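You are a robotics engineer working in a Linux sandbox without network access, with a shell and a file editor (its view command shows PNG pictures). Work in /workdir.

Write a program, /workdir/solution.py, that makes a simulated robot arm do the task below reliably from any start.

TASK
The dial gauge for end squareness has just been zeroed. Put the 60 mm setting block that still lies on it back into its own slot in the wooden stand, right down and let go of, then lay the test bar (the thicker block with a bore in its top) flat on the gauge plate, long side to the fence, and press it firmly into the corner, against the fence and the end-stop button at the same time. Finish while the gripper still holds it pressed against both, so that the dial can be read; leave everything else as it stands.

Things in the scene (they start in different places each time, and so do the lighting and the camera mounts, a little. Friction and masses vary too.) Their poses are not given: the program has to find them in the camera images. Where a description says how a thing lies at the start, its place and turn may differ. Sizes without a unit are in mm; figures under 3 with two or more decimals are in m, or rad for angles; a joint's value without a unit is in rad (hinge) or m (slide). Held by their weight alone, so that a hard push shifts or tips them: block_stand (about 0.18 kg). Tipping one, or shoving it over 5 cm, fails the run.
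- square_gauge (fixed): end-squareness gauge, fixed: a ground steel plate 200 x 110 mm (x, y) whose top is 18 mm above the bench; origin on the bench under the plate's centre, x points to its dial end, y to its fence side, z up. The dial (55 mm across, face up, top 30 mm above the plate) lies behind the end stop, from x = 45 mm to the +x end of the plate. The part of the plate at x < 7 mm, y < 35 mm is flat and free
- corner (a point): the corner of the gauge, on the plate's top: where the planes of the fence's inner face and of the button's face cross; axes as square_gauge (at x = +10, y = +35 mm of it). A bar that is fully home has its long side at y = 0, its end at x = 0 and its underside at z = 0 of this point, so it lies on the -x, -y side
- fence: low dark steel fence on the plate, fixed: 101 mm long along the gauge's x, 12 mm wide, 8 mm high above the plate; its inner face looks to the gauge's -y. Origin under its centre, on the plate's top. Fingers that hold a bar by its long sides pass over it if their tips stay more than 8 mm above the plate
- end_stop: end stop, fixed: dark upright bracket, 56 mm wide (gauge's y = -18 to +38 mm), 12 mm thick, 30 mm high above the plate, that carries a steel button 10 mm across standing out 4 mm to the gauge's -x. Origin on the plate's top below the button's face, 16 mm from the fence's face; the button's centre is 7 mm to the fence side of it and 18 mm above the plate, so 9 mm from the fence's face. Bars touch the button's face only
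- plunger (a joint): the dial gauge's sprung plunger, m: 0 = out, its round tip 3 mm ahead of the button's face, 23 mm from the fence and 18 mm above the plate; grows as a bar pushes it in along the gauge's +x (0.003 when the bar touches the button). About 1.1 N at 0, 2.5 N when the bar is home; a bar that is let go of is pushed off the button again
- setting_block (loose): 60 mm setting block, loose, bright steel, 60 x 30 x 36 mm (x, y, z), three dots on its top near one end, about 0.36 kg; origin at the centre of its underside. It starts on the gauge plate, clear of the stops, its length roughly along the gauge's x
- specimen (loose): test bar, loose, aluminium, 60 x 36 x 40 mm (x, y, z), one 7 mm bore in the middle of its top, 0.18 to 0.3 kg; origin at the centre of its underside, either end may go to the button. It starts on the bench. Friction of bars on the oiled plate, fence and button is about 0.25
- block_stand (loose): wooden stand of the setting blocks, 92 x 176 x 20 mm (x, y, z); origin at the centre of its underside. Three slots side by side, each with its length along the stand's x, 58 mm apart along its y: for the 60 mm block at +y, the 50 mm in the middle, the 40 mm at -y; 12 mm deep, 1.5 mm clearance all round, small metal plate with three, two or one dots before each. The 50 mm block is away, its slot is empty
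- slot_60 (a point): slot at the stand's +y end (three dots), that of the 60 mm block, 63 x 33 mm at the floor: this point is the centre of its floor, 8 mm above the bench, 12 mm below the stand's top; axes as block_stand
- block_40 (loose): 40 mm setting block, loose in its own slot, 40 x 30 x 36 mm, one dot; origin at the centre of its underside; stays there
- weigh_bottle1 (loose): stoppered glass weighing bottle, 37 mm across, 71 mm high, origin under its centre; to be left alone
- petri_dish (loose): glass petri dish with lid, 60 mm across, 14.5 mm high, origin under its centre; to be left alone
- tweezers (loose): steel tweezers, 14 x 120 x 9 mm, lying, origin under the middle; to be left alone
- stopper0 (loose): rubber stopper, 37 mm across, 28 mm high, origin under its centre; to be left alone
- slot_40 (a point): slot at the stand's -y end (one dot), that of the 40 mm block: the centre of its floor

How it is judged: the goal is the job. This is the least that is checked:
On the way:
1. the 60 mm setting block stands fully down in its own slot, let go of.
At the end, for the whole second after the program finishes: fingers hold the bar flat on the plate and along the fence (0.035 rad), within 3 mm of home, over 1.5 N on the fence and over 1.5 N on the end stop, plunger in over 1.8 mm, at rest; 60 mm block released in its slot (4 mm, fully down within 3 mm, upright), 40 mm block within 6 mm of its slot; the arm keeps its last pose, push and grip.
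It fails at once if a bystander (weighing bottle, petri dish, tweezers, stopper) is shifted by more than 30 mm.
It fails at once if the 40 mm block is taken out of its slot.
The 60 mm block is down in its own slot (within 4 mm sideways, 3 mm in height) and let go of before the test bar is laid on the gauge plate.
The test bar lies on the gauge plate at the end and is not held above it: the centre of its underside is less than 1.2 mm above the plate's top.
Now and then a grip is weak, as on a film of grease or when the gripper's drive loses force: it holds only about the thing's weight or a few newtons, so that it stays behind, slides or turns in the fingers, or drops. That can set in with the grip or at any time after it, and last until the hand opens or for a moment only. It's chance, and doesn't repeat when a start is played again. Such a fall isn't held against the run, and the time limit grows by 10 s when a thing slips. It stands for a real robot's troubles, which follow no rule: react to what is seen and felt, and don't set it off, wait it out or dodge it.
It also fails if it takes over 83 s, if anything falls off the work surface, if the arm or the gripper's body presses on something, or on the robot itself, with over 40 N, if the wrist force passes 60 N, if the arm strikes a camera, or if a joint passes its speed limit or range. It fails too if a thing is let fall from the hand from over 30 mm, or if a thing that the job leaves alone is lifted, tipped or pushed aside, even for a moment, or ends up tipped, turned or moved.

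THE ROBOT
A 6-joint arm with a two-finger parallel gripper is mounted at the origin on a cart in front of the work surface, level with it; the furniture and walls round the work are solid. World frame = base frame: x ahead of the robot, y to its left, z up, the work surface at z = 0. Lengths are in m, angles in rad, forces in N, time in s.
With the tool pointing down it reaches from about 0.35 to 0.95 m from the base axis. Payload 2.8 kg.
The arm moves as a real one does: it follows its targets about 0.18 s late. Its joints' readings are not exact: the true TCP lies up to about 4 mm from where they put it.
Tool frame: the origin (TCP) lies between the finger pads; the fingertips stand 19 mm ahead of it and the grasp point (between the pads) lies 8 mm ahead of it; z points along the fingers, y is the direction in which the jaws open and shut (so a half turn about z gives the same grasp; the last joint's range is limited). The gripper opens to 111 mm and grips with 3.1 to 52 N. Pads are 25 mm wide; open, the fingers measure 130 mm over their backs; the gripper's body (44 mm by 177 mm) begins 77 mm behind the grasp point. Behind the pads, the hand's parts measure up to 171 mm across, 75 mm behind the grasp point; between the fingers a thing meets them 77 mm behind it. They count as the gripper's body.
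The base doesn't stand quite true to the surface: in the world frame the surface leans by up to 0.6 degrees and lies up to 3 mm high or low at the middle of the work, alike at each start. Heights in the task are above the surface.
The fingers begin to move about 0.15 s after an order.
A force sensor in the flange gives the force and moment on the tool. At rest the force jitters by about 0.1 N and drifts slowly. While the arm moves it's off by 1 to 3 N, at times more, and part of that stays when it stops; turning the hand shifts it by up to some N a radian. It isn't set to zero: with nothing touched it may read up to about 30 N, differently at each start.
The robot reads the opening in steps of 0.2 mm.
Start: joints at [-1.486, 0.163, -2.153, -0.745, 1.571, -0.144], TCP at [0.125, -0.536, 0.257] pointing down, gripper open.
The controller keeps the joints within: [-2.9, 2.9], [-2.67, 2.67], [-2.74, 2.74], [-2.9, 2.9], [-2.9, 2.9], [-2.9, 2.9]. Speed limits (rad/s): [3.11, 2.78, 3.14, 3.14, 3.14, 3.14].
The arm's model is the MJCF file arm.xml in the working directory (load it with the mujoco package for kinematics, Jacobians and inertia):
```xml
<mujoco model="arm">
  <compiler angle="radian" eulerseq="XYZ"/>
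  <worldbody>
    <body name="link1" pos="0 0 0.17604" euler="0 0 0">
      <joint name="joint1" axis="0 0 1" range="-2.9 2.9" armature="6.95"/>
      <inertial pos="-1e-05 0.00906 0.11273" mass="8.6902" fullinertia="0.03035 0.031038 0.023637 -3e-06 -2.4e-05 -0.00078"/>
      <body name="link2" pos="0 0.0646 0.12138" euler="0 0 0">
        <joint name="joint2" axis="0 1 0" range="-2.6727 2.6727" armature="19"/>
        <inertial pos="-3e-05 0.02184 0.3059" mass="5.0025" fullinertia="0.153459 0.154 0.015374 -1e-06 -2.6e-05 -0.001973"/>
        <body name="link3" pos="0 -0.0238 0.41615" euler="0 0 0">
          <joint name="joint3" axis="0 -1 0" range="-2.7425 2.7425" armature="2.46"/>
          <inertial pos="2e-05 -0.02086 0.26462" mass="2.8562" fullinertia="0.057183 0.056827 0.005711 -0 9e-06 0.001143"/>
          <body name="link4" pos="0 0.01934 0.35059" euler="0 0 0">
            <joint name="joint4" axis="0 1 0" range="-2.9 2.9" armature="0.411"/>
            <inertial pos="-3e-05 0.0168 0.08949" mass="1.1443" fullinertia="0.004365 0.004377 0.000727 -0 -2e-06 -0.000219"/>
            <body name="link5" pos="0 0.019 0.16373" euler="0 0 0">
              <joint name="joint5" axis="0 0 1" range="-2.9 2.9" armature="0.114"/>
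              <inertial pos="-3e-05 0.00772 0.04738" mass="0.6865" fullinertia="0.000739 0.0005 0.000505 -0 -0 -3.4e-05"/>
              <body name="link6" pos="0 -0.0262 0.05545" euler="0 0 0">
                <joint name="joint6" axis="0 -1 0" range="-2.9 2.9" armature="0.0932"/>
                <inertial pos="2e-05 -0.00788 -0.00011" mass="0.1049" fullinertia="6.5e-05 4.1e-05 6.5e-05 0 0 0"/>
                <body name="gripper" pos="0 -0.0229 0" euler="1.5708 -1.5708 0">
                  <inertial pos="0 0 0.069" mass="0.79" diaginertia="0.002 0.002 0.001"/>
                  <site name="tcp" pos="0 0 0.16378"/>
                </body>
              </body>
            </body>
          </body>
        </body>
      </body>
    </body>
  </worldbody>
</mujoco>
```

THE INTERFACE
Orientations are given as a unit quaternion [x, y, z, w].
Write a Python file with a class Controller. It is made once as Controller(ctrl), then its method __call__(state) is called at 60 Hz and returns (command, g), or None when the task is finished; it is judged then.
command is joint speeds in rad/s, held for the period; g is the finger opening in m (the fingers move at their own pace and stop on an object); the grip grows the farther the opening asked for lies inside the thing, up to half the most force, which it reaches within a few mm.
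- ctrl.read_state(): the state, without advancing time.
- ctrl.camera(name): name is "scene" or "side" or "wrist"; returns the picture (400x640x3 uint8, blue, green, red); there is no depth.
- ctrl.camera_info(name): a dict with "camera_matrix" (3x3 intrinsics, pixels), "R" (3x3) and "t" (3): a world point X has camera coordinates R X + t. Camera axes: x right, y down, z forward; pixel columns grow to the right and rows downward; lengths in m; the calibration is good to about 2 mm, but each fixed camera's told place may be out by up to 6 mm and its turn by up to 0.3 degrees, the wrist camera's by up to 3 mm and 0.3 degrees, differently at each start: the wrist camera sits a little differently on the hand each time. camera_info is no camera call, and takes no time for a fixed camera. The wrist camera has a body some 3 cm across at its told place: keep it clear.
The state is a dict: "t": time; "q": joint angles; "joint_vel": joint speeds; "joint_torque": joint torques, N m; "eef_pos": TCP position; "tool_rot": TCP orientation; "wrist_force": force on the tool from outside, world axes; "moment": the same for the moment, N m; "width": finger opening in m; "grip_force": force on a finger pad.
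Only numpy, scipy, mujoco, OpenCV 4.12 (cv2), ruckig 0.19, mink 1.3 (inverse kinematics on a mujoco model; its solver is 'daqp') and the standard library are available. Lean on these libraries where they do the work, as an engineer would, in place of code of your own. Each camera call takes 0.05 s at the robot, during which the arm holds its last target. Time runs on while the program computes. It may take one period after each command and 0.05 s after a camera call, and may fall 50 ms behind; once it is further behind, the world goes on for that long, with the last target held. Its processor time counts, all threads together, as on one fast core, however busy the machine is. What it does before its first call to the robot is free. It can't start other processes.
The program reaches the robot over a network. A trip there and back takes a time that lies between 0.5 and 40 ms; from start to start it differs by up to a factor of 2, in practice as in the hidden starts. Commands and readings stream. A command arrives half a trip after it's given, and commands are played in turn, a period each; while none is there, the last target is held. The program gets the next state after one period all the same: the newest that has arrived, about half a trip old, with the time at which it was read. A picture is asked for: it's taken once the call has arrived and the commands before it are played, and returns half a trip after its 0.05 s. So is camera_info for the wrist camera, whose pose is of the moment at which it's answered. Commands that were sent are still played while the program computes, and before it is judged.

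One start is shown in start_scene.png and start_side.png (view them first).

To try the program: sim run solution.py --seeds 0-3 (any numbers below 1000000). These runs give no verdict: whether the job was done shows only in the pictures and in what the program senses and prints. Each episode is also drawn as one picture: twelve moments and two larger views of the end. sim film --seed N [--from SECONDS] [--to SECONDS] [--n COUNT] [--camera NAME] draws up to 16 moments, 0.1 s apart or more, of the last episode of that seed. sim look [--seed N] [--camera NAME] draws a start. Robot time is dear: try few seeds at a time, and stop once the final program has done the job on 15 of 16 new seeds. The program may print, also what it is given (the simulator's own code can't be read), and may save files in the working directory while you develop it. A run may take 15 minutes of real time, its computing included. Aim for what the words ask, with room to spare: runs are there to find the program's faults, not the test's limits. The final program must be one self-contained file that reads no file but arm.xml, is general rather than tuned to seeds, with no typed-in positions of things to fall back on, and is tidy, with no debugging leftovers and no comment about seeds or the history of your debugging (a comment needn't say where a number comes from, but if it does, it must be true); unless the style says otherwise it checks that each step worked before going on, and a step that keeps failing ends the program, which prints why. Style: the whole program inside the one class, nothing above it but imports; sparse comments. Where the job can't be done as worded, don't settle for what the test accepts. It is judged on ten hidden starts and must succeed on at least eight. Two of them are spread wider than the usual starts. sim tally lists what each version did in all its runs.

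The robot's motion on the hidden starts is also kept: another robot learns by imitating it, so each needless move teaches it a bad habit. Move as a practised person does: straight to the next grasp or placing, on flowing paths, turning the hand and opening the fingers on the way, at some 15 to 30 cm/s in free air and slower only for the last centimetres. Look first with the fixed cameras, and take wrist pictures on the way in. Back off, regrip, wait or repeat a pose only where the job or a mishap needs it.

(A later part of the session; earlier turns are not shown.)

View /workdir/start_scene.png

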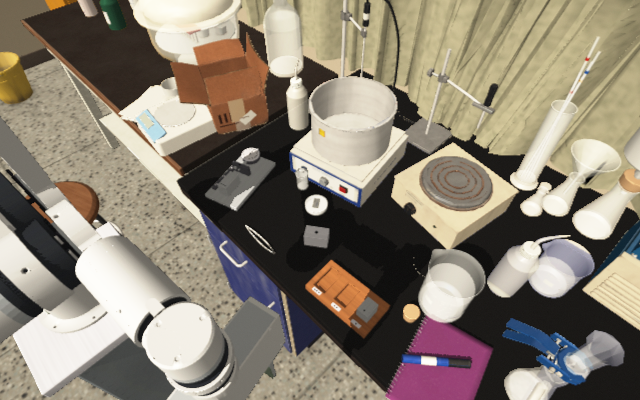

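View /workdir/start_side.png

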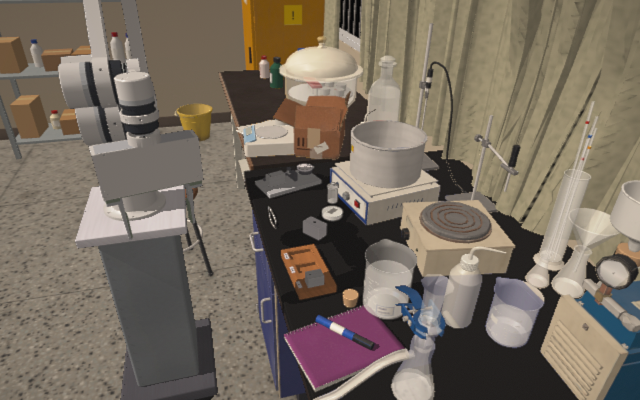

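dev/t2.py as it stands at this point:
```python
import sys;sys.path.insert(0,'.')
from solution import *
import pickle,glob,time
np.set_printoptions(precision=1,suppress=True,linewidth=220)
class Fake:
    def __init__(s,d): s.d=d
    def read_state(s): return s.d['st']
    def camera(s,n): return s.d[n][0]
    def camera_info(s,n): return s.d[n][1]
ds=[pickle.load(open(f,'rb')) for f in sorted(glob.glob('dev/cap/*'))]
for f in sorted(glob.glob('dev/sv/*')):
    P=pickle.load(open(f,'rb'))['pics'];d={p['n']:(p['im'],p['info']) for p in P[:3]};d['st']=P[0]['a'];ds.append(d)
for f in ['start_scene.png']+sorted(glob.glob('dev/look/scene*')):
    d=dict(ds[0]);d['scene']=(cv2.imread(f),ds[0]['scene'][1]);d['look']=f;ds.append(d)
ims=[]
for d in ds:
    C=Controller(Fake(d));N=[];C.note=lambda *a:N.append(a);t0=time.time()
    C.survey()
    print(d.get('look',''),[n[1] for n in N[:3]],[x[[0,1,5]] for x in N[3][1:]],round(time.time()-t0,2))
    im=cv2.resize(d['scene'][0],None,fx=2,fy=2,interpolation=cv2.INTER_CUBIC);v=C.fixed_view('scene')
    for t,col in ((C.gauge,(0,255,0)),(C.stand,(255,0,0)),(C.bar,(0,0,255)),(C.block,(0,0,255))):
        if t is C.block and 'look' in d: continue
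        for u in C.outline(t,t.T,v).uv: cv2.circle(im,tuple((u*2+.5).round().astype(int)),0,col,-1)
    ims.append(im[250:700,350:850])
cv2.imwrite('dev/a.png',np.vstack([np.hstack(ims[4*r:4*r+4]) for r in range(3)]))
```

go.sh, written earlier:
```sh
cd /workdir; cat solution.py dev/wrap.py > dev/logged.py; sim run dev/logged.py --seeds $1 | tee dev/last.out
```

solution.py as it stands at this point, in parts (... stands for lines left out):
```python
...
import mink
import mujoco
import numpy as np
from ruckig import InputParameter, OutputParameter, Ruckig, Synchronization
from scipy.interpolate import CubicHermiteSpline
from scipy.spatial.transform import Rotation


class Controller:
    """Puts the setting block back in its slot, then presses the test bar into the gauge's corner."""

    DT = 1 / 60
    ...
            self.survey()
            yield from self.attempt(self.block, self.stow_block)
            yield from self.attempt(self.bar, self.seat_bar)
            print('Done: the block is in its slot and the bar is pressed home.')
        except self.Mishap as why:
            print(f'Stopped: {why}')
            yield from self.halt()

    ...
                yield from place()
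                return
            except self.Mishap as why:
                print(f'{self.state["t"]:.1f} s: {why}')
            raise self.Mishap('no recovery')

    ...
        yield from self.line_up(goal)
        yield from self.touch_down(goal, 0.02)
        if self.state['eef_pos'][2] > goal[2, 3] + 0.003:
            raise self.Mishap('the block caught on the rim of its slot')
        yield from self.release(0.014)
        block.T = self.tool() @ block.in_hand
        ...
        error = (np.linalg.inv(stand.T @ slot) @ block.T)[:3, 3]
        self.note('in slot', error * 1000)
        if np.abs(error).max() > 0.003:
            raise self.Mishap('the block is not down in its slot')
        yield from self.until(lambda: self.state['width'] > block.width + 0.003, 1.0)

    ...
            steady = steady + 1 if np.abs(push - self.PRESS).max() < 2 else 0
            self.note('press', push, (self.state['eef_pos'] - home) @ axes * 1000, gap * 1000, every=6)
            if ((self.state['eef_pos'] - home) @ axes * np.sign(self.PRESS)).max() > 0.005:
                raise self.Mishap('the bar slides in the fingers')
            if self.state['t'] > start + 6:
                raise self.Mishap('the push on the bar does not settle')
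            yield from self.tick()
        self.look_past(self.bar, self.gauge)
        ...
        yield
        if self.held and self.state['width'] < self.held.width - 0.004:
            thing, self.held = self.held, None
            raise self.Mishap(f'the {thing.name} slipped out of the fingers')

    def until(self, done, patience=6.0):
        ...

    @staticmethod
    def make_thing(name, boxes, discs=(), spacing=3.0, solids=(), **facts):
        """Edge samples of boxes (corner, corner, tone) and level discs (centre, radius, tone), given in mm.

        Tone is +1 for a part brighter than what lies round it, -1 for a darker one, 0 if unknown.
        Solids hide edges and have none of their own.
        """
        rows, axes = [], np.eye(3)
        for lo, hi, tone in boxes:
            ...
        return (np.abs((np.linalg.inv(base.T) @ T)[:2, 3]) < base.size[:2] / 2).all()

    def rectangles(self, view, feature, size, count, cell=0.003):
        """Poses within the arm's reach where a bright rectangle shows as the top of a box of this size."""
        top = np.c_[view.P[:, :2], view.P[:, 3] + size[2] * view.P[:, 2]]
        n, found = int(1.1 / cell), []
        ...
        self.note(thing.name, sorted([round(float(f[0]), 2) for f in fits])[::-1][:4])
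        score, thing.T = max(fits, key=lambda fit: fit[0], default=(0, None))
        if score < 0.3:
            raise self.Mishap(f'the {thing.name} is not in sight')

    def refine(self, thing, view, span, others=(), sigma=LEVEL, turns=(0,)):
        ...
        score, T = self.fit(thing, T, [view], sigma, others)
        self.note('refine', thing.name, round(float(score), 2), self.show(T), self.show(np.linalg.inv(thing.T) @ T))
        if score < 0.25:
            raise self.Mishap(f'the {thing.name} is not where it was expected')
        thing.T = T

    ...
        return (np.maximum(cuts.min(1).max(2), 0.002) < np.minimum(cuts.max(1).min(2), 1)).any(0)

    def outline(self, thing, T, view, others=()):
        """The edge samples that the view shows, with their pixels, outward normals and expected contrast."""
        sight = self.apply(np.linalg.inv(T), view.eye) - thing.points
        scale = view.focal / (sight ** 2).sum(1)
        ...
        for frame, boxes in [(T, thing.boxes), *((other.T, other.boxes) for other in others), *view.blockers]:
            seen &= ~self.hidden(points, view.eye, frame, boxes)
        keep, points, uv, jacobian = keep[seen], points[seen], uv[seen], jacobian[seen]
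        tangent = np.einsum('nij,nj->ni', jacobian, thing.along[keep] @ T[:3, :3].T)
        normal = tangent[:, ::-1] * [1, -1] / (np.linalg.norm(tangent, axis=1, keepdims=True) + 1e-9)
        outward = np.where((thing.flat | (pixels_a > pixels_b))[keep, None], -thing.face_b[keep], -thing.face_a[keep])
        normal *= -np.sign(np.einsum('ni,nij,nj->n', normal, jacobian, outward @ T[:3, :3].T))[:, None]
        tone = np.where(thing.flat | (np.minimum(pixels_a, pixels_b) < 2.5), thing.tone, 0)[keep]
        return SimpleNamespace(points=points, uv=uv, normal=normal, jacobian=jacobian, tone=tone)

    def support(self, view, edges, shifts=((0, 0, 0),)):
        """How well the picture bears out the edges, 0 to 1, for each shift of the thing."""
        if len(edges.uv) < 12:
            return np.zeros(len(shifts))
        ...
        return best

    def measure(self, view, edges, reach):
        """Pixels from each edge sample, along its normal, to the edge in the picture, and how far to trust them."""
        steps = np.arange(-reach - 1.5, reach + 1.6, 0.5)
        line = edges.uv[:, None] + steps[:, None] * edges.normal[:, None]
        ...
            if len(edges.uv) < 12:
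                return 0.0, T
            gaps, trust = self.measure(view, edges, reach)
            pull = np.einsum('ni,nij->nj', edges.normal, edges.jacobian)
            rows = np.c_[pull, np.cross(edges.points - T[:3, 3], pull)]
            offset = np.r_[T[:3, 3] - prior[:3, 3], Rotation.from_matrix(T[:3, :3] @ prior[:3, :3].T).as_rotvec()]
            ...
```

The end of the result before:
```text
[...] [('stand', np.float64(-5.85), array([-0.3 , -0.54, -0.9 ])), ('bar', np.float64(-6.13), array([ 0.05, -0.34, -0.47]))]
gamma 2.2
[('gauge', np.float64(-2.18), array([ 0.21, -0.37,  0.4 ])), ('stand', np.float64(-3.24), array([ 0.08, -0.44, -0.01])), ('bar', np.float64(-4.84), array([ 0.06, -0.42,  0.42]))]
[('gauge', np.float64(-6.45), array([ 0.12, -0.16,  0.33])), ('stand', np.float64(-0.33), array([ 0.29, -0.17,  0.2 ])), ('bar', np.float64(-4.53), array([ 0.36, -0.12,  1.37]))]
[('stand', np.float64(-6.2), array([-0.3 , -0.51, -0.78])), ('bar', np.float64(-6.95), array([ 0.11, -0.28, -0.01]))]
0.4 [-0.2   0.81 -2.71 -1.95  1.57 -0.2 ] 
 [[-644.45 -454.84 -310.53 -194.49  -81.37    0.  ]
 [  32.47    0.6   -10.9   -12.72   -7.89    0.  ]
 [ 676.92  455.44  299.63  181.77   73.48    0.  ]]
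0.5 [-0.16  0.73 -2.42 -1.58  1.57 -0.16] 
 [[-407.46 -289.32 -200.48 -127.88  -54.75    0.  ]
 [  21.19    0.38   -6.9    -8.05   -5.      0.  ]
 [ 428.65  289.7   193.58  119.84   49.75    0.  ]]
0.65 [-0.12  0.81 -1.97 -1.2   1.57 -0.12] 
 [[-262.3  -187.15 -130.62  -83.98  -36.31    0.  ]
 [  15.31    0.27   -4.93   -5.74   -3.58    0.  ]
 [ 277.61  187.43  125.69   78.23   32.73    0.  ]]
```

```bash
cd /workdir; cat > solution.py <<'E'
import itertools
from collections import deque
from types import SimpleNamespace

import cv2
import mink
import mujoco
import numpy as np
from ruckig import InputParameter, OutputParameter, Ruckig, Synchronization
from scipy.interpolate import CubicHermiteSpline
from scipy.spatial.transform import Rotation


class Controller:
    """Puts the setting block back in its slot, then presses the test bar into the gauge's corner."""

    DT = 1 / 60
    CARRY = 0.125
    TRIES = 5
    FIRM_GRIP = 20.0
    SLOT = (0, 0.058, 0.008)
    HOME = (-0.020, 0.017, 0.018)
    LANDING = (-0.026, 0.0135, 0.018)

    # Doubt in a pose before a fit: along the thing's x, y, z, then about them.
    ON_BENCH = (0.02, 0.02, 1e-4, 1e-3, 1e-3, 0.1)
    LEVEL = (0.02, 0.02, 0.005, 0.008, 0.008, 0.1)
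    IN_HAND = (0.005, 0.005, 0.002, 0.005, 0.03, 0.05)
    ASKEW = (0.02, 0.02, 0.01, 0.15, 0.15, 0.1)

    class Mishap(Exception):
        pass

    def __init__(self, ctrl):
        cv2.setNumThreads(1)
        self.ctrl = ctrl
        self.make_things()
        model = mujoco.MjModel.from_xml_path('arm.xml')
        self.arm = mink.Configuration(model)
        self.reach_task = mink.FrameTask('tcp', 'site', position_cost=1.0, orientation_cost=0.3)
        self.limits = [mink.ConfigurationLimit(model, gain=0.2, min_distance_from_limits=0.015),
                       mink.VelocityLimit(model, {f'joint{k}': 2.2 for k in range(1, 7)})]
        self.state = ctrl.read_state()
        self.arm.update(self.state['q'])
        tool = self.tool()
        self.plane = self.make_axes([*tool[:2, 3], self.yaw(tool), 0], [0.7, 0.7, 5, 3], [6, 6, 40, 30])
        self.lift = self.make_axes([tool[2, 3]], [0.8], [8])
        self.forces = deque(maxlen=12)
        self.opening = self.state['width']
        self.held = None
        self.job = self.run()

    def __call__(self, state):
        self.state = state
        self.forces.append(state['wrist_force'])
        try:
            next(self.job)
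        except StopIteration:
            return None
        return self.drive(), self.opening

    # ---- the job

    def run(self):
        try:
            self.survey()
            yield from self.attempt(self.block, self.stow_block)
            yield from self.attempt(self.bar, self.seat_bar)
            print('Done: the block is in its slot and the bar is pressed home.')
        except self.Mishap as why:
            print(f'Stopped: {why}')
            yield from self.halt()

    def attempt(self, thing, place):
        for tries in range(self.TRIES):
            try:
                if tries:
                    yield from self.recover(thing)
                if thing is self.block and self.block_is_stowed():
                    return
                yield from self.pick(thing)
                yield from place()
                return
            except self.Mishap as why:
                print(f'{self.state["t"]:.1f} s: {why}')
                yield from self.halt()
        raise self.Mishap(f'the {thing.name} could not be placed in {self.TRIES} tries')

    def pick(self, thing):
        self.opening = thing.width + 0.02
        goal = self.grasp_pose(thing)
        if np.linalg.norm(goal[:3, 3] - self.state['eef_pos']) > 0.025:
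            yield from self.travel(goal, 0.04)
            self.look_at(thing)
            goal = self.grasp_pose(thing)
        self.slide_to(goal)
        yield from self.until(lambda: self.time_left(self.plane) < 0.25)
        self.lift_to(goal[2, 3], 0.1)
        yield from self.until(lambda: self.time_left(self.lift) <= 0 and abs(self.above(goal)) < 0.003, 2.0)
        self.opening = thing.width - 0.012
        yield from self.until(lambda: self.state['grip_force'] > self.FIRM_GRIP, 0.9)
        if abs(self.state['width'] - thing.width) > 0.003:
            raise self.Mishap(f'the fingers did not close on the {thing.name}')
        thing.in_hand, thing.origin = np.linalg.inv(self.tool()) @ thing.T, thing.T
        self.held = thing

    def stow_block(self):
        block, stand = self.block, self.stand

        def aim():
            self.look_past(block, stand)
            goal = self.place_pose(block, stand.T @ self.pose(*self.SLOT))
            if abs(self.pitch(goal)) > 0.6 or goal[2, 3] < stand.T[2, 3] + 0.04:
                raise self.Mishap('the block has moved too far in the fingers')
            self.slide_to(goal)
            return goal

        # Coming in from the robot's side, the elbow does not reverse, and so does not stick, above the slot.
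        goal = self.place_pose(block, stand.T @ self.pose(*self.SLOT))
        yield from self.travel(self.pose(*-0.007 * goal[:2, 3] / np.linalg.norm(goal[:2, 3])) @ goal, 0.04)
        goal = aim()
        yield from self.descend(goal, 0.0145, lambda: self.above(goal) < 0.024)
        goal = aim()
        yield from self.descend(goal, 0.0145, lambda: self.aside(goal) < 0.0006, 2.0)
        yield from self.touch_down(goal, 0.02)
        if self.above(goal) > 0.003:
            raise self.Mishap('the block caught on the rim of its slot')
        yield from self.release()
        view = self.wrist_view()
        self.refine(stand, view, 0.002, self.LEVEL, [block])
        self.refine(block, view, 0.002, self.IN_HAND)
        if not self.block_is_stowed():
            raise self.Mishap('the block is not down in its slot')

    def block_is_stowed(self):
        error = np.linalg.inv(self.stand.T @ self.pose(*self.SLOT)) @ self.block.T
        self.note('in slot', self.show(error))
        return np.abs(error[:3, 3]).max() < 0.003 and error[2, 2] > np.cos(0.05) and abs(error[1, 0]) < 0.07

    def seat_bar(self):
        bar, gauge = self.bar, self.gauge
        yield from self.travel(self.place_pose(bar, gauge.T @ self.pose(*self.LANDING)), 0.045)
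        self.look_past(bar, gauge)
        goal = self.place_pose(bar, gauge.T @ self.pose(*self.LANDING))
        self.slide_to(goal)
        yield from self.until(lambda: self.time_left(self.plane) < 0.25)
        yield from self.descend(goal, 0.002, lambda: self.above(goal) < 0.005)
        if abs(self.pitch(goal)) > 0.1 or goal[2, 3] > gauge.T[2, 3] + 0.06:
            raise self.Mishap('the bar has moved too far in the fingers')
        yield from self.press_home(goal)

    def press_home(self, landing):
        axes = self.gauge.T[:3, :3] * [1, 1, -1]  # into the end stop, the fence and the plate
        home = landing[:3, 3] + self.gauge.T[:3, :3] @ np.subtract(self.HOME, self.LANDING)
        zero, landed, steady, end = self.force(10), False, 0, self.state['t'] + 8
        while steady < 24:
            push = (zero - self.force()) @ axes
            # Enough to leave 5 N on each stop after the plunger and the friction on the other two faces.
            need = np.array([7.5, 5, 3]) + 0.3 * np.array([push[1] + push[2], push[0] + push[2], 0]).clip(0, 25)
            error = np.maximum(need + 1.5, [13, 11, 0]) - push
            error[2] = max(error[2], 0) + min(13 - push[2], 0)
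            landed = landed or push[2] > 2.5
            speed = np.clip(0.0006 * error, -0.004, 0.004) * [landed, landed, 1]
            gap = (home - self.reference()[:3]) @ axes - 0.001
            self.nudge(axes @ (speed + np.clip(4 * gap, 0, 0.01) * (push < 4)) * self.DT)
            steady = steady + 1 if (push > need).all() and push.max() < 22 else 0
            self.note('press', push, need, (self.state['eef_pos'] - home) @ axes * 1000, gap * 1000, self.state['grip_force'], every=6)
            if ((self.state['eef_pos'] - home) @ axes).max() > 0.004 or self.state['grip_force'] < self.FIRM_GRIP / 2:
                raise self.Mishap('the bar slides in the fingers')
            if self.state['t'] > end:
                raise self.Mishap('the push on the bar does not settle')
            yield from self.tick()
            if steady == 12:
                self.check_bar_is_home()

    def check_bar_is_home(self):
        self.look_past(self.bar, self.gauge)
        error = np.linalg.inv(self.gauge.T @ self.pose(*self.HOME)) @ self.bar.T
        self.note('home', self.show(error))
        if np.abs(error[:3, 3]).max() > 0.002 or error[2, 2] < np.cos(0.03) or abs(error[1, 0]) > 0.025:
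            raise self.Mishap('the bar does not lie squarely in the corner')

    # ---- mishaps

    def recover(self, thing):
        if self.held:
            yield from self.set_down(thing)
        else:
            self.opening = max(self.opening, thing.width + 0.02)
            yield from self.until(lambda: self.state['width'] > thing.width + 0.01, 1.0)
            if self.is_between_fingers(thing):
                return
            self.lift_to(self.CARRY, 0.15)
            yield from self.until(lambda: self.state['eef_pos'][2] > self.CARRY - 0.005, 2.0)
            self.find_again(thing)

    def set_down(self, thing):
        """Lets go of the thing where it came from, or the bar on the plate if that is nearer."""
        spots = [thing.origin] + [self.gauge.T @ self.pose(*self.LANDING)] * (thing is self.bar)
        spot = min(spots, key=lambda T: np.linalg.norm(T[:2, 3] - self.state['eef_pos'][:2]))
        self.look_in_hand(thing, self.wrist_view())
        goal = self.place_pose(thing, spot, self.reference()[3])
        if self.aside(goal) > 0.02:
            yield from self.travel(goal, 0.04)
            self.look_in_hand(thing, self.wrist_view())
            goal = self.place_pose(thing, spot, self.reference()[3])
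        self.slide_to(goal)
        if self.above(goal) > 0.004:
            yield from self.descend(goal, 0.002, lambda: self.above(goal) < 0.005)
            yield from self.touch_down(goal, 0.01)
        yield from self.until(lambda: self.time_left(self.plane) <= 0)
        yield from self.release()
        if not self.is_between_fingers(thing):
            raise self.Mishap(f'the {thing.name} is not where it was set down')

    # ---- motion

    def make_axes(self, position, acceleration, jerk):
        n = len(position)
        axes = SimpleNamespace(planner=Ruckig(n, self.DT), now=InputParameter(n), next=OutputParameter(n), fresh=False)
        axes.now.current_position = axes.now.target_position = position
        axes.now.max_velocity, axes.now.max_acceleration, axes.now.max_jerk = [0.1] * n, acceleration, jerk
        axes.now.synchronization = Synchronization.Phase
        return axes

    def reference(self):
        x, y, yaw, pitch = self.plane.now.current_position
        return np.array([x, y, self.lift.now.current_position[0], yaw, pitch])

    def drive(self):
        for axes in (self.plane, self.lift):
            axes.planner.update(axes.now, axes.next)
            axes.next.pass_to_input(axes.now)
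            axes.fresh = False
        self.reach_task.set_target(mink.SE3.from_matrix(self.hand_pose(*self.reference())))
        speeds = mink.solve_ik(self.arm, [self.reach_task], self.DT, 'daqp', damping=1e-7, limits=self.limits)
        self.arm.integrate_inplace(speeds, self.DT)
        return speeds

    @staticmethod
    def time_left(axes):
        return np.inf if axes.fresh else axes.next.trajectory.duration - axes.next.time

    def slide_to(self, goal, speed=0.28):
        way = goal[:2, 3] - self.reference()[:2]
        speed *= (np.abs(way).max() + 1e-6) / (np.linalg.norm(way) + 1e-6)
        self.plane.now.target_position = [*goal[:2, 3], self.yaw(goal), self.pitch(goal)]
        self.plane.now.max_velocity = [speed, speed, 1.5, 0.8]
        self.plane.fresh = True

    def lift_to(self, z, speed):
        self.lift.now.target_position, self.lift.now.max_velocity = [z], [speed]
        self.lift.fresh = True

    def nudge(self, step):
        for axes, shift in ((self.plane, [*step[:2], 0, 0]), (self.lift, step[2:])):
            axes.now.current_position = np.add(axes.now.current_position, shift)
            axes.now.target_position = np.add(axes.now.target_position, shift)

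    def above(self, goal):
        return self.state['eef_pos'][2] - goal[2, 3]

    def aside(self, goal):
        return np.linalg.norm(self.state['eef_pos'][:2] - goal[:2, 3])

    def force(self, count=4):
        return np.mean(list(self.forces)[-count:], axis=0)

    def tick(self):
        yield
        if self.held and self.state['width'] < self.held.width - 0.004:
            thing, self.held = self.held, None
            thing.T = self.tool() @ thing.in_hand
            raise self.Mishap(f'the {thing.name} slipped out of the fingers')

    def until(self, done, patience=6.0):
        end = self.state['t'] + patience
        while not done() and self.state['t'] < end:
            yield from self.tick()

    def halt(self):
        for axes in (self.plane, self.lift):
            axes.now.control_interface = ControlInterface.Velocity
            axes.fresh = True
        while max(self.time_left(self.plane), self.time_left(self.lift)) > 0:
            yield
        for axes in (self.plane, self.lift):
            axes.now.control_interface = ControlInterface.Position
            axes.now.target_position = axes.now.current_position

    def travel(self, goal, hover):
        """Up, across and down in one arc; returns as the hand comes in, bound for `hover` above the goal."""
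        z = self.reference()[2]
        if z < self.CARRY:
            self.lift_to(self.CARRY, 0.2)
            while self.reference()[2] < min(z + 0.028, self.CARRY - 0.02):
                yield from self.tick()
                if self.held and self.state['grip_force'] < self.FIRM_GRIP:
                    raise self.Mishap(f'the grip on the {self.held.name} is weak')
        self.slide_to(goal)
        if z > self.CARRY:
            yield from self.until(lambda: self.time_left(self.plane) < 0.4 + (z - self.CARRY) / 0.2)
            self.lift_to(goal[2, 3] + hover, 0.2)
        yield from self.until(lambda: self.time_left(self.plane) < 0.3)
        self.lift_to(goal[2, 3] + hover, 0.08)
        yield from self.until(lambda: self.time_left(self.plane) < 0.02)

    def descend(self, goal, height, done, patience=4.0):
        """Heads for `height` above the goal, slowly over the last centimetre, until done."""
        def step():
            left = self.reference()[2] - goal[2, 3] - height
            self.lift_to(goal[2, 3] + height, 0.09 if left > 0.014 else 0.025)
            self.note('descend', (self.state['eef_pos'] - goal[:3, 3]) * 1000, every=6)
            return done()
        yield from self.until(step, patience)

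    def touch_down(self, goal, speed):
        zero = self.force(10)[2]

        def step():
            self.lift_to(goal[2, 3] - 0.004, speed if self.reference()[2] > goal[2, 3] + 0.002 else 0.006)
            self.note('down', (self.state['eef_pos'] - goal[:3, 3]) * 1000, self.force()[2] - zero, every=4)
            return self.force()[2] - zero > 3 or self.above(goal) < -0.003
        yield from self.until(step, 3.0)
        self.lift_to(self.state['eef_pos'][2], 0.03)

    def release(self):
        thing, self.held = self.held, None
        thing.T = self.tool() @ thing.in_hand
        self.opening = thing.width + 0.02
        yield from self.until(lambda: self.state['width'] > thing.width + 0.004, 1.0)

    # ---- geometry

    @staticmethod
    def pose(x=0.0, y=0.0, z=0.0, yaw=0.0, pitch=0.0):
        c, s, cp, sp = np.cos(yaw), np.sin(yaw), np.cos(pitch), np.sin(pitch)
        return np.array([[c * cp, -s, c * sp, x], [s * cp, c, s * sp, y], [-sp, 0, cp, z], [0, 0, 0, 1]])

    @staticmethod
    def frame(R, t):
        return np.block([[R, np.reshape(t, (3, 1))], [0, 0, 0, 1]])

    @staticmethod
    def yaw(T):
        return np.arctan2(T[1, 0], T[0, 0])

    @staticmethod
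    def pitch(T):
        return -np.arcsin(np.clip(T[2, 0], -1, 1))

    @staticmethod
    def apply(T, points):
        return points @ T[:3, :3].T + T[:3, 3]

    @staticmethod
    def nearest(yaw, to):
        return to + (yaw - to + np.pi / 2) % np.pi - np.pi / 2

    def turned(self, T, yaws):
        return [T @ self.pose(yaw=yaw) for yaw in yaws]

    def hand_pose(self, x, y, z, yaw, pitch=0.0):
        return self.pose(x, y, z, yaw, pitch) @ np.diag([1.0, -1, -1, 1])

    def tool(self):
        return self.frame(Rotation.from_quat(self.state['tool_rot']).as_matrix(), self.state['eef_pos'])

    def grasp_pose(self, thing):
        at = self.apply(thing.T, np.array([0, 0, thing.size[2] / 2])) + [0, 0, thing.grip_height - thing.size[2] / 2]
        around = np.linalg.norm(at - self.state['eef_pos']) < 0.025
        yaw = self.reference()[3] if around else self.nearest(self.yaw(self.gauge.T), 0.0)
        return self.hand_pose(*at, self.nearest(self.yaw(thing.T), yaw))

    def place_pose(self, thing, target, near_yaw=0.0):
        """The hand's pose that sets the thing, as it sits in the fingers, level at the target."""
        hanging = self.hand_pose(0, 0, 0, 0) @ thing.in_hand
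        pitch = -np.arctan2(hanging[0, 2], hanging[2, 2])
        yaw = self.nearest(self.yaw(target) - self.yaw(hanging), near_yaw)
        hand = self.hand_pose(0, 0, 0, yaw, pitch if abs(pitch) > 0.025 else 0)
        return self.pose(*target[:3, 3] - (hand @ thing.in_hand)[:3, 3]) @ hand

    @staticmethod
    def make_thing(name, boxes, discs=(), spacing=3.0, solids=(), **facts):
        """Edge samples of boxes (corner, corner, tone) and level discs (centre, radius, tone), given in mm.

        Tone is +1 for a part brighter than what lies round it, -1 for a darker one, 0 if unknown.
        Solids hide edges and have none of their own.
        """
        rows, axes = [], np.eye(3)
        for lo, hi, tone in boxes:
            mid, half = np.add(lo, hi) / 2, np.subtract(hi, lo) / 2
            for k, sa, sb in itertools.product(range(3), (-1, 1), (-1, 1)):
                a, b = sa * axes[(k + 1) % 3], sb * axes[(k + 2) % 3]
                count = max(1, int(2 * half[k] / spacing / (3 if k == 2 else 1)))
                for s in np.linspace(-half[k], half[k], count + 2)[1:-1]:
                    rows.append([*(mid + (a + b) * half + s * axes[k]), *axes[k], *a, *b, *(2 * half), tone, 0])
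        for centre, radius, tone in discs:
            for angle in np.linspace(0, 2 * np.pi, max(12, int(6 * radius / spacing)), endpoint=False):
                out = np.array([np.cos(angle), np.sin(angle), 0])
                rows.append([*(centre + radius * out), -out[1], out[0], 0, *axes[2], *out, 0, 0, 0, tone, 1])
        rows = np.array(rows)
        return SimpleNamespace(
            name=name, points=rows[:, :3] / 1000, along=rows[:, 3:6], face_a=rows[:, 6:9], face_b=rows[:, 9:12],
            extent=rows[:, 12:15] / 1000, tone=rows[:, 15], flat=rows[:, 16] > 0,
            boxes=np.array([box[:2] for box in (*boxes, *solids)]) / 1000,
            size=np.subtract(boxes[0][1], boxes[0][0]) / 1000, T=None, seen_close=False, **facts)

    def make_things(self):
        plate, fence = ((-100, -55, 0), (100, 55, 18), 1), ((-75, 35, 18), (26, 47, 26), -1)
        end_stop, dial = ((14, -18, 18), (26, 38, 48), -1), ((72.5, 12, 48), 27, 1)
        self.gauge = self.make_thing('gauge', [plate, fence, end_stop], [dial], 6, [((48, -12, 18), (97, 36, 47))])
        self.stand = self.make_thing('stand', [((-46, -88, 0), (46, 88, 20), 1)], [], 4, [((-22, -75, 8), (22, -41, 45))])
        dots, bore = [((-23, y, 36), 1.5, -1) for y in (-6, 0, 6)], ((0, 0, 40), 3.5, -1)
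        self.block = self.make_thing('block', [((-30, -15, 0), (30, 15, 36), 0)], dots, width=0.030, grip_height=0.037)
        self.bar = self.make_thing('bar', [((-30, -18, 0), (30, 18, 40), 0)], [bore], width=0.036, grip_height=0.034)

    @staticmethod
    def hand_boxes(width):
        y = width / 2 * 1000 - 1
        finger = [[(-15, y, -70), (15, y + 15, 21)], [(-22, y, -70), (22, y + 40, -50)]]
        other_finger = [[(a[0], -b[1], a[2]), (b[0], -a[1], b[2])] for a, b in finger]
        return np.array([*finger, *other_finger, [(-25, -90, -140), (25, 90, -66)]]) / 1000

    # ---- finding things

    def survey(self):
        info = self.ctrl.camera_info('wrist')
        self.wrist_matrix, self.wrist_mount = info['camera_matrix'], self.frame(info['R'], info['t']) @ self.tool()
        scene, side = self.fixed_view('scene'), self.fixed_view('side')
        gauge, stand, block, bar = self.gauge, self.stand, self.block, self.bar
        blue, _, red = cv2.split(scene.image)
        pale, wood = cv2.log(np.minimum(blue, red) + 25), cv2.log(np.maximum(red - blue, 0) + 25)

        plates = self.rectangles(scene, pale, gauge.size, 4)
        self.identify(gauge, scene, [T for plate in plates for T in self.turned(plate, (0, np.pi))])
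        self.identify(stand, scene, self.rectangles(scene, wood, stand.size, 3))
        ends = self.project(scene, self.apply(stand.T, np.array([[0, -0.058, 0.044], [0, 0.058, 0.044]])))[0]
        steel_end, empty_end = self.sample(cv2.blur(wood, (5, 5)), ends[None])[0]
        if steel_end > empty_end:
            stand.T = stand.T @ self.pose(yaw=np.pi)
        self.identify(bar, scene, [T for T in self.rectangles(scene, pale, bar.size, 10)
                                   if not self.lies_on(T, gauge) and not self.lies_on(T, stand)])

        from_side = self.search(gauge, [gauge.T], [side], (0.021, 0.021, 0), 0.003)[1]
        from_side = self.fit(gauge, from_side, side, self.ON_BENCH)[1]
        views = [scene, self.shifted(side, from_side @ np.linalg.inv(gauge.T))]
        poses = self.turned(gauge.T @ self.pose(-0.05, -0.008, 0.018), np.arange(-0.36, 0.37, 0.06))
        block.T = self.search(block, poses, views, (0.028, 0.028, 0), 0.002, [gauge])[1]
        self.note('survey', *[self.show(t.T) for t in (gauge, stand, bar)], self.show(np.linalg.inv(gauge.T) @ block.T))

    def lies_on(self, T, base):
        return (np.abs((np.linalg.inv(base.T) @ T)[:2, 3]) < base.size[:2] / 2).all()

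    def rectangles(self, view, feature, size, count, cell=0.003):
        """Poses within the arm's reach where a bright rectangle shows as the top of a box of this size."""
        top = np.c_[view.P[:, :2], view.P[:, 3] + size[2] * view.P[:, 2]]
        n, found = int(1.1 / cell), []
        a, b = np.round(size[:2] / 2 / cell).astype(int)
        for yaw in np.arange(0, np.pi / 2, 2.2 / max(a, b)):
            grid = self.pose(0.55, -0.2, 0, yaw) @ np.diag([cell, cell, 1, 1]) @ self.pose(-n / 2, -n / 2)
            grid = np.delete(np.delete(grid, 2, 0), 2, 1)
            flat = cv2.warpPerspective(feature, top @ grid, (n, n), flags=cv2.INTER_LINEAR | cv2.WARP_INVERSE_MAP,
                                       borderMode=cv2.BORDER_REPLICATE)
            dx, dy = (np.clip(np.roll(flat, -2, k) - np.roll(flat, 2, k), -0.6, 0.6) for k in (1, 0))
            for turn, p, q in ((0, a, b), (np.pi / 2, b, a)):
                ends, sides = cv2.blur(dx, (1, 2 * q - 1)), cv2.blur(dy, (2 * p - 1, 1))
                score = sum(np.sqrt(np.maximum(edge, 0)) for edge in (
                    np.roll(ends, p, 1), -np.roll(ends, -p, 1), np.roll(sides, q, 0), -np.roll(sides, -q, 0)))
                for _ in range(count):
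                    _, best, _, at = cv2.minMaxLoc(score)
                    cv2.circle(score, at, int(min(a, b)), 0, -1)
                    found.append((best, *(grid @ [*at, 1])[:2], yaw + turn))
        poses = []
        for _, x, y, yaw in sorted(found, reverse=True):
            if 0.33 < np.hypot(x, y) < 0.95 and all(np.hypot(*T[:2, 3] - [x, y]) > size[:2].min() / 2 for T in poses):
                poses.append(self.pose(x, y, 0, yaw))
        return poses[:count]

    def identify(self, thing, view, poses):
        fits, turns = [], np.array([-1, 0, 1]) * 0.006 / thing.size.max()
        for T in poses:
            T = self.search(thing, self.turned(T, turns), [view], (0.008, 0.008, 0), 0.002)[1]
            fits.append(self.fit(thing, T, view, self.ON_BENCH, reaches=(2, 1.5)))
        self.note(thing.name, sorted([round(float(f[0]), 2) for f in fits])[::-1][:4])
        score, thing.T = max(fits, key=lambda fit: fit[0], default=(0, None))
        if score < 0.45:
            raise self.Mishap(f'the {thing.name} is not in sight')

    def refine(self, thing, view, span, sigma, others=(), poses=None, least=0.3):
        T = self.search(thing, poses or [thing.T], [view], np.ones(3) * span * ([1, 1, 0] if np.isscalar(span) else 1), 0.002, others)[1]
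        score, T = self.fit(thing, T, view, sigma, others)
        self.note('refine', thing.name, round(float(score), 2), self.show(T), self.show(np.linalg.inv(thing.T) @ T))
        if score < least:
            raise self.Mishap(f'the {thing.name} is not where it was expected')
        thing.T = T

    def look_at(self, thing):
        view, gauge = self.wrist_view(), self.gauge
        if not gauge.seen_close:
            before = gauge.T
            self.refine(gauge, view, 0.016, self.LEVEL, [thing], self.turned(before, (-0.025, 0, 0.025)))
            gauge.seen_close = True
            thing.T = gauge.T @ np.linalg.inv(before) @ thing.T
            for other in (self.stand, self.bar):
                other.T = self.pose(*(gauge.T - before)[:2, 3]) @ other.T
            turns = [end + turn for end in (0, np.pi) for turn in np.arange(-0.1, 0.11, 0.05)]
            self.refine(thing, view, 0.006, self.ON_BENCH, poses=self.turned(thing.T, turns))
        else:
            self.refine(thing, view, 0.014, self.LEVEL, poses=self.turned(thing.T, np.arange(-0.12, 0.13, 0.06)))

    def look_in_hand(self, thing, view):
        thing.T = view.tool @ thing.in_hand
        pads = view.tool @ self.pose(z=0.008)
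        poses = [pads @ self.pose(z=0.006, pitch=pitch) @ np.linalg.inv(pads) @ thing.T for pitch in np.arange(-0.6, 0.61, 0.1)]
        self.refine(thing, view, (0.006, 0.004, 0.01), self.IN_HAND, poses=poses)
        thing.in_hand = np.linalg.inv(view.tool) @ thing.T

    def look_past(self, thing, base):
        """Measures the thing in the hand and the place for it in one picture, so that the camera's error cancels."""
        view = self.wrist_view()
        self.look_in_hand(thing, view)
        self.refine(base, view, 0.014, self.LEVEL, [thing], self.turned(base.T, (-0.025, 0, 0.025)))

    def is_between_fingers(self, thing):
        if np.linalg.norm(self.grasp_pose(thing)[:3, 3] - self.state['eef_pos']) > 0.025:
            return False
        try:
            self.refine(thing, self.wrist_view(), (0.008, 0.008, 0.004), self.LEVEL,
                        poses=self.turned(thing.T, (-0.08, 0, 0.08)), least=0.4)
        except self.Mishap:
            return False
        return True

    def find_again(self, thing):
        """Looks for the thing, top up, round where it was lost and under the hand."""
        view = self.wrist_view()
        others = [other for other in (self.block, self.bar) if other is not thing]
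        bench = (self.gauge.T[2, 3] + self.stand.T[2, 3]) / 2
        found = []
        for dx, dy in itertools.product(np.arange(-0.09, 0.1, 0.03), repeat=2):
            T = self.pose(thing.T[0, 3] + dx, thing.T[1, 3] + dy, bench)
            heights = [0.018] if self.lies_on(T, self.gauge) else [0.008, 0.02] if self.lies_on(T, self.stand) else [0]
            if all(np.linalg.norm((T - other.T)[:2, 3]) > 0.03 for other in others):
                poses = [T @ self.pose(z=z, yaw=yaw) for z in heights for yaw in np.arange(0, 2 * np.pi, 0.15)]
                found.append(self.search(thing, poses, [view], (0.018, 0.018, 0), 0.003))
        found.sort(key=lambda hit: -hit[0])
        fits = [self.fit(thing, T, view, self.ASKEW, reaches=(5, 4, 3, 2, 2)) for _, T in found[:8]]
        score, T = max(fits, key=lambda hit: hit[0])
        self.note('found', score, self.show(T), [round(float(f[0]), 2) for f in fits])
        if score < 0.4:
            raise self.Mishap(f'the {thing.name} is not to be seen standing upright')
        thing.T = T

    # ---- pictures

    def make_view(self, image, matrix, world_to_camera, blockers=(), tool=None):
        image = image.astype(np.float32)
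        smooth = cv2.GaussianBlur(cv2.log(cv2.transform(image, np.full((1, 3), 1 / 3)) + 25), (0, 0), 0.7)
        slope = cv2.merge([cv2.Sobel(smooth, -1, 1, 0, scale=1 / 8), cv2.Sobel(smooth, -1, 0, 1, scale=1 / 8)])
        return SimpleNamespace(image=image, slope=slope, P=matrix @ world_to_camera[:3], focal=matrix[0, 0],
                               eye=np.linalg.inv(world_to_camera)[:3, 3], blockers=list(blockers), tool=tool)

    def fixed_view(self, name):
        info = self.ctrl.camera_info(name)
        return self.make_view(self.ctrl.camera(name), info['camera_matrix'], self.frame(info['R'], info['t']))

    def shifted(self, view, error):
        return SimpleNamespace(**{**vars(view), 'P': view.P @ error, 'eye': self.apply(np.linalg.inv(error), view.eye)})

    def wrist_view(self):
        before = self.ctrl.read_state()
        image = self.ctrl.camera('wrist')
        after = self.state = self.ctrl.read_state()
        path = CubicHermiteSpline(*([before[key], after[key]] for key in ('t', 'q', 'joint_vel')))
        q = path(max(after['t'] - 0.05, before['t']))
        tool = mink.Configuration(self.arm.model, q).get_transform_frame_to_world('tcp', 'site').as_matrix()
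        return self.make_view(image, self.wrist_matrix, self.wrist_mount @ np.linalg.inv(tool),
                              [(tool, self.hand_boxes(after['width']))], tool)

    @staticmethod
    def project(view, points):
        h = points @ view.P[:, :3].T + view.P[:, 3]
        uv = h[:, :2] / h[:, 2:]
        return uv, (view.P[:2, :3] - uv[:, :, None] * view.P[2, :3]) / h[:, 2, None, None]

    @staticmethod
    def sample(image, uv):
        return cv2.remap(image, uv.astype(np.float32), None, cv2.INTER_LINEAR, borderMode=cv2.BORDER_REPLICATE)

    def hidden(self, points, eye, T, boxes):
        inverse = np.linalg.inv(T)
        points = self.apply(inverse, points)
        cuts = (boxes[:, :, None] - points) / (self.apply(inverse, eye) - points + 1e-9)
        return (np.maximum(cuts.min(1).max(2), 0.002) < np.minimum(cuts.max(1).min(2), 1)).any(0)

    def outline(self, thing, T, view, others=()):
        """The edge samples that the view shows, with their pixels, outward normals and expected contrast."""
        sight = self.apply(np.linalg.inv(T), view.eye) - thing.points
        scale = view.focal / (sight ** 2).sum(1)
        a, b = (sight * thing.face_a).sum(1), (sight * thing.face_b).sum(1)
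        pixels_a = a * np.abs(thing.face_b * thing.extent).sum(1) * scale
        pixels_b = b * np.abs(thing.face_a * thing.extent).sum(1) * scale
        keep = np.flatnonzero(np.where(thing.flat, a > 0, np.maximum(pixels_a, pixels_b) > 2.5))
        points = self.apply(T, thing.points[keep])
        uv, jacobian = self.project(view, points)
        seen = (uv > 4).all(1) & (uv < np.array(view.image.shape[1::-1]) - 5).all(1)
        for frame, boxes in [(T, thing.boxes), *((other.T, other.boxes) for other in others), *view.blockers]:
            seen &= ~self.hidden(points, view.eye, frame, boxes)
        keep, points, uv, jacobian = keep[seen], points[seen], uv[seen], jacobian[seen]
        tangent = np.einsum('nij,nj->ni', jacobian, thing.along[keep] @ T[:3, :3].T)
        normal = tangent[:, ::-1] * [1, -1] / (np.linalg.norm(tangent, axis=1, keepdims=True) + 1e-9)
        outward = np.where((thing.flat | (pixels_a > pixels_b))[keep, None], thing.face_b[keep], thing.face_a[keep])
        normal *= np.sign(np.einsum('ni,nij,nj->n', normal, jacobian, outward @ T[:3, :3].T))[:, None]
        tone = np.where(thing.flat | (np.minimum(pixels_a, pixels_b) < 2.5), thing.tone, 0)[keep]
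        return SimpleNamespace(points=points, uv=uv, normal=normal, jacobian=jacobian, tone=tone)

    def support(self, view, edges, shifts=((0, 0, 0),)):
        """How well the picture bears out the edges, 0 to 1, for each shift of the thing."""
        if len(edges.uv) < 30:
            return np.zeros(len(shifts))
        uv, jacobian, normal, tone = map(np.float32, (edges.uv, edges.jacobian, edges.normal, edges.tone))
        moves = (np.float32(shifts) @ jacobian.reshape(-1, 3).T).reshape(len(shifts), -1, 2)
        slope = self.sample(view.slope, uv + moves)
        across = slope[..., 0] * normal[:, 0] + slope[..., 1] * normal[:, 1]
        along = slope[..., 0] * normal[:, 1] - slope[..., 1] * normal[:, 0]
        strength = np.maximum(np.where(tone == 0, np.abs(across), -tone * across) - np.abs(along), 0)
        return (strength / (strength + 0.025)).mean(1)

    def search(self, thing, poses, views, span, step, others=()):
        """The best-supported pose on grids round the poses; span is along the thing's own axes."""
        grid = np.array(list(itertools.product(*(np.arange(-s, s + step / 2, step) for s in span))))
        best = (-1.0, None)
        for T in poses:
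            shifts = grid @ T[:3, :3].T
            score = np.mean([self.support(view, self.outline(thing, T, view, others), shifts) for view in views], 0)
            if score.max() > best[0]:
                best = (score.max(), self.pose(*shifts[score.argmax()]) @ T)
        return best

    def measure(self, view, edges, reach):
        """Pixels from each edge sample, along its normal, to the edge in the picture, and how far to trust them."""
        steps = np.arange(-reach - 1.5, reach + 1.6, 0.5)
        line = edges.uv[:, None] + steps[:, None] * edges.normal[:, None]
        side = edges.normal[:, None, ::-1] * [1, -1]
        profile = sum(self.sample(view.image, line + k * side) for k in (-1, 0, 1)) / 3
        light = 128 / 1.8 * (profile / 128) ** 1.8  # undoing the gamma keeps bright faces from looking larger
        rise = light[:, 4:] - light[:, :-4]
        tone = edges.tone[:, None]
        rise = np.where(tone == 0, np.sqrt((rise ** 2).mean(2)), -tone * rise.mean(2))
        left, mid, right, steps = rise[:, :-2], rise[:, 1:-1], rise[:, 2:], steps[3:-3]
        merit = np.where((mid >= left) & (mid > right), mid, 0) * np.exp(-(steps / reach) ** 2)
        at = np.arange(len(merit)), merit.argmax(1)
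        bend = np.minimum(left[at] - 2 * mid[at] + right[at], -1e-6)
        gaps = steps[at[1]] + 0.25 * np.clip((left[at] - right[at]) / bend, -1, 1)
        return gaps, np.where(merit[at] > 0, mid[at] ** 2 / (mid[at] ** 2 + 10 ** 2), 0)

    def fit(self, thing, T, view, sigma, others=(), reaches=(4, 3, 2, 2)):
        """Robust Gauss-Newton fit of the edges from the pose T; returns the support and the fitted pose."""
        prior, own_axes = T, np.kron(np.eye(2), T[:3, :3])
        stiffness = own_axes / np.square(sigma) @ own_axes.T
        for reach in reaches:
            edges = self.outline(thing, T, view, others)
            if len(edges.uv) < 30:
                return 0.0, T
            gaps, trust = self.measure(view, edges, reach)
            pull = np.einsum('ni,nij->nj', edges.normal, edges.jacobian)
            rows = np.c_[pull, np.cross(edges.points - T[:3, 3], pull)]
            offset = np.r_[T[:3, 3] - prior[:3, 3], Rotation.from_matrix(T[:3, :3] @ prior[:3, :3].T).as_rotvec()]
            change = np.zeros(6)
            for scale in (reach / 2, reach / 4, reach / 4):
                weighted = rows.T * trust / (1 + ((gaps - rows @ change) / scale) ** 2) ** 2
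                change = np.linalg.solve(weighted @ rows + stiffness, weighted @ gaps - stiffness @ offset)
            T = self.frame(Rotation.from_rotvec(change[3:]).as_matrix() @ T[:3, :3], T[:3, 3] + change[:3])
        return self.support(view, self.outline(thing, T, view, others))[0], T

    def note(self, *a, every=1):
        pass

    def show(self, T):
        return np.r_[T[:3, 3] * 1000, np.degrees(Rotation.from_matrix(T[:3, :3]).as_euler('xyz'))]
E
sed -i 's/^from ruckig import InputParameter/from ruckig import ControlInterface, InputParameter/' solution.py
python dev/t2.py | cut -c1-260 | head -14
bash dev/go.sh 0-2; for f in $(grep -o '/workdir/dev/runs/[0-9]*' dev/last.out); do echo == $f; cat $f.txt; done
```

```text
 [[0.83, 0.49, 0.41, 0.39], [0.91, 0.2, 0.2], [0.88, 0.52, 0.44, 0.42]] [array([ 560. , -443.4,    3.1]), array([468.4,  -1.1, -11.8]), array([ 565.7, -276.2,   97.4]), array([-52.,   6.,   0.])] 0.37
 [[0.68, 0.56, 0.41, 0.37], [0.92, 0.44, 0.18], [0.92, 0.53, 0.51, 0.36]] [array([502.6,  60.2, -14.4]), array([ 434.8, -377.9,  -15.7]), array([ 464.1, -196.1,   46.9]), array([-45. ,   7.7,  -3.4])] 0.35
 [[0.67, 0.52, 0.4, 0.37], [0.89, 0.19, 0.18], [0.86, 0.52, 0.47, 0.47]] [array([494.4,  27.3, -17.5]), array([ 426.7, -315.7,    7.5]), array([ 539.2, -267.9,  174.2]), array([-39.8,   7.3,   6.9])] 0.35
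 [[0.82, 0.5, 0.42, 0.41], [0.91, 0.42, 0.27], [0.91, 0.54, 0.51, 0.5]] [array([ 504.3, -437.3,   15.4]), array([439.2,  33.5,  -3.3]), array([ 444.6, -188.9,   48.4]), array([-51. ,   8.1,  -3.4])] 0.38
 [[0.79, 0.46, 0.4, 0.38], [0.91, 0.2, 0.2], [0.92, 0.58, 0.5, 0.5]] [array([ 539.8, -387.2,   -7.4]), array([514.5,  43.5, -15.8]), array([ 458.3, -248.2,   64.5]), array([-38.,   6.,   0.])] 0.38
 [[0.73, 0.51, 0.41, 0.38], [0.9, 0.23, 0.2], [0.88, 0.53, 0.51, 0.43]] [array([512.8,  -6. ,  -4.5]), array([ 549.5, -321.6,   -6. ]), array([ 426.4, -160.5,   98.1]), array([-52.8,   2.4,  -6.9])] 0.35
 [[0.65, 0.51, 0.38, 0.37], [0.91, 0.2, 0.17], [0.9, 0.51, 0.46, 0.44]] [array([541. ,  18.4, -14.9]), array([ 509. , -385.6,  -11.2]), array([ 422.6, -163.7,  133.9]), array([-46.,  10.,  -0.])] 0.33
 [[0.75, 0.49, 0.4, 0.38], [0.86, 0.2, 0.19], [0.87, 0.48, 0.46, 0.42]] [array([ 501.3, -396.8,  -10. ]), array([498.2,  -7.3,  10.7]), array([ 450. , -160.6,   17.1]), array([-45.4,   1.7,  -3.4])] 0.35
 [[0.67, 0.52, 0.4, 0.37], [0.89, 0.19, 0.18], [0.86, 0.52, 0.47, 0.47]] [array([494.4,  27.3, -17.5]), array([ 426.7, -315.7,    7.5]), array([ 539.2, -267.9,  174.2]), array([-39.8,   7.3,   6.9])] 0.37
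 [[0.82, 0.5, 0.42, 0.41], [0.91, 0.42, 0.27], [0.91, 0.54, 0.51, 0.5]] [array([ 504.3, -437.3,   15.4]), array([439.2,  33.5,  -3.3]), array([ 444.6, -188.9,   48.4]), array([-51. ,   8.1,  -3.4])] 0.38
 [[0.66, 0.49, 0.39, 0.35], [0.9, 0.23, 0.18], [0.9, 0.55, 0.47, 0.42]] [array([523.1,  45.9, -12.7]), array([ 481.8, -406.9,   11.4]), array([ 552.2, -246.3,   47.4]), array([-40.,  12.,   0.])] 0.37
start_scene.png [[0.71, 0.5, 0.39, 0.38], [0.84, 0.21, 0.13], [0.8, 0.52, 0.46, 0.43]] [array([441.8,  14.4,  20.9]), array([ 435.8, -448.8,    8.4]), array([ 482.1, -281.5,  132. ]), array([-67.7,  12.3,  -6.9])] 0.32
dev/look/scene_0.png [[0.66, 0.49, 0.43, 0.36], [0.88, 0.18, 0.1], [0.86, 0.55, 0.47, 0.46]] [array([490.4,  54.8, -12. ]), array([ 444.2, -295.6,   11.2]), array([ 557.7, -236.2,  179. ]), array([-42.3,   5.6,  10.3])] 0.3
dev/look/scene_1.png [[0.84, 0.49, 0.45, 0.4], [0.91, 0.27, 0.2], [0.91, 0.53, 0.52, 0.51]] [array([ 496.1, -433.9,   18.7]), array([401.6,  30.9,   0.2]), array([ 419.7, -189. ,   51.3]), array([-53.1,   9.8,   3.4])] 0.31
seed 0: stopped at 33.23 s: the force at the wrist passed 60 N (33.23 s, 1.21 s of it while the program computed)
  peaks (forces smoothed over 0.04 s; joint_speed as a share of its limit): {'wrist_N': 63.68, 'joint_speed': 0.59}
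  printed:
    9.4 s: the block is not down in its slot
    23.3 s: the bar has moved too far in the fingers
    27.0 s: the bar is not where it was set down
seed 1: ran (8.72 s, 0.33 s of it while the program computed)
  peaks (forces smoothed over 0.04 s; joint_speed as a share of its limit): {'wrist_N': 5.01, 'joint_speed': 0.26}
  printed:
    7.0 s: the block is not where it was expected
    7.1 s: the block is not where it was expected
    7.2 s: the block is not where it was expected
    7.3 s: the block is not where it was expected
    7.4 s: the block is not where it was expected
    Stopped: the block could not be placed in 5 tries
    /workdir/dev/runs/22617734
seed 2: ran (9.58 s, 0.33 s of it while the program computed)
  peaks (forces smoothed over 0.04 s; joint_speed as a share of its limit): {'wrist_N': 10.49, 'joint_speed': 0.4}
  printed:
    7.8 s: the block is not where it was expected
    8.0 s: the block is not where it was expected
    8.1 s: the block is not where it was expected
    8.1 s: the block is not where it was expected
    8.2 s: the block is not where it was expected
    Stopped: the block could not be placed in 5 tries
    /workdir/dev/runs/22619784
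seed 0 drawn, picture: /workdir/pics/film_18_0.png
seed 1 drawn, picture: /workdir/pics/film_18_1.png
seed 2 drawn, picture: /workdir/pics/film_18_2.png
3 run
== /workdir/dev/runs/22617734
0.00 gauge [0.82, 0.5, 0.43, 0.41]
0.00 stand [0.91, 0.42, 0.27]
0.00 bar [0.91, 0.54, 0.52, 0.49]
0.00 survey [ 504.3 -437.3   -0.    -0.     0.    15.4] [439.2  33.5  -0.    0.    0.   -3.3] [ 444.6 -188.9   -0.    -0.     0.    48.4] [-51.    8.1  18.    0.    0.   -3.4]
0.00 in slot [  41.2 -533.    10.    -0.     0.    15.3]
2.26 refine gauge 0.76 [ 502.7 -433.5   -6.3    0.2    0.2   15.7] [-0.5  4.1 -6.3  0.2  0.2  0.3]
2.26 refine block 0.63 [ 447.9 -441.6   11.9    0.1    0.2   12.9] [-3.9 -1.3 -0.   0.   0.   0.6]
6.24 refine block 0.69 [433.1  84.   85.6   0.2  -0.   -2.7] [-1.3  3.2 -1.7  0.  -0.1 -0.1]
6.24 refine stand 0.86 [436.8  35.5  -0.4   0.    0.1  -2.7] [-0.6 -1.9 -0.4  0.   0.1  0.6]
6.33 descend [-6.6 -1.6 70.1]
6.42 descend [-7.1  0.5 62.8]
6.53 descend [-4.6  0.9 56.1]
6.62 descend [-2.2  0.9 47.4]
6.72 descend [-1.1  0.9 38.1]
6.83 descend [-0.9  1.  29. ]
6.97 refine block 0.0 [424.4  94.9  38.    0.1  23.3  -2.7] [-13.5  -0.    8.6  -0.1  22.9  -0.1]
7.12 refine block 0.0 [428.5  94.8  33.1   0.1  17.5  -2.7] [-9.9 -0.   6.6 -0.1 17.2 -0.1]
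7.21 refine block 0.0 [425.5  94.9  35.5   0.1  23.2  -2.6] [-13.5  -0.    8.6  -0.1  22.9  -0.1]
7.29 refine block 0.0 [425.5  94.9  35.5   0.1  23.2  -2.6] [-13.5  -0.    8.6  -0.1  22.9  -0.1]
7.38 refine block 0.0 [429.2  94.8  33.5   0.1  17.4  -2.6] [-9.9 -0.   6.6 -0.1 17.2 -0.1]
== /workdir/dev/runs/22619784
0.00 gauge [0.68, 0.56, 0.4, 0.36]
0.00 stand [0.92, 0.44, 0.18]
0.00 bar [0.92, 0.54, 0.5, 0.39]
0.00 survey [502.7  60.2  -0.   -0.    0.  -14.4] [ 434.8 -377.9   -0.    -0.     0.   -15.7] [ 464.1 -196.1   -0.    -0.    -0.    46.8] [-45.    7.7  18.    0.    0.   -3.4]
0.00 in slot [-98.1 388.8  10.    0.   -0.   -2.2]
3.51 refine gauge 0.73 [504.   55.   -3.9   0.2   0.4 -13.9] [ 2.6 -4.6 -3.9  0.2  0.4  0.5]
3.51 refine block 0.53 [461.3  70.6  14.5   0.2   0.4 -16. ] [-0.1 -2.9 -0.   0.  -0.   1.3]
7.03 refine block 0.6 [ 447.7 -315.7   87.1   -0.1    0.7  -15.1] [-0.3  0.5  1.2 -0.   0.4  0.6]
7.03 refine stand 0.85 [ 437.5 -382.8   -4.5    0.     0.   -15.1] [ 1.2  0.5 -4.5  0.   0.   0.6]
7.03 descend [-6.1  8.7 79.5]
7.12 descend [-7.5  6.9 70.7]
7.22 descend [-6.6  5.4 65.8]
7.33 descend [-4.1  3.  60.1]
7.42 descend [-1.6  0.6 51.2]
7.53 descend [-0.7 -0.3 41.2]
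7.62 descend [-0.5 -0.5 32.1]
7.72 descend [-0.4 -0.5 23.9]
7.80 refine block 0.0 [ 429.  -320.8   18.8    0.6   35.5  -15. ] [-23.7   0.2  -7.3   0.4  34.4   0.1]
7.97 refine block 0.0 [ 429.  -320.8   15.1    0.6   35.5  -15. ] [-23.7   0.2  -7.3   0.4  34.4   0.1]
8.06 refine block 0.0 [ 429.2 -321.    15.2    0.6   35.5  -15. ] [-23.7   0.2  -7.3   0.4  34.4   0.1]
8.14 refine block 0.0 [ 429.2 -321.    15.2    0.6   35.5  -15. ] [-23.7   0.2  -7.3   0.4  34.4   0.1]
8.23 refine block 0.0 [ 429.2 -321.    15.2    0.6   35.5  -15. ] [-23.7   0.2  -7.3   0.4  34.4   0.1]
```

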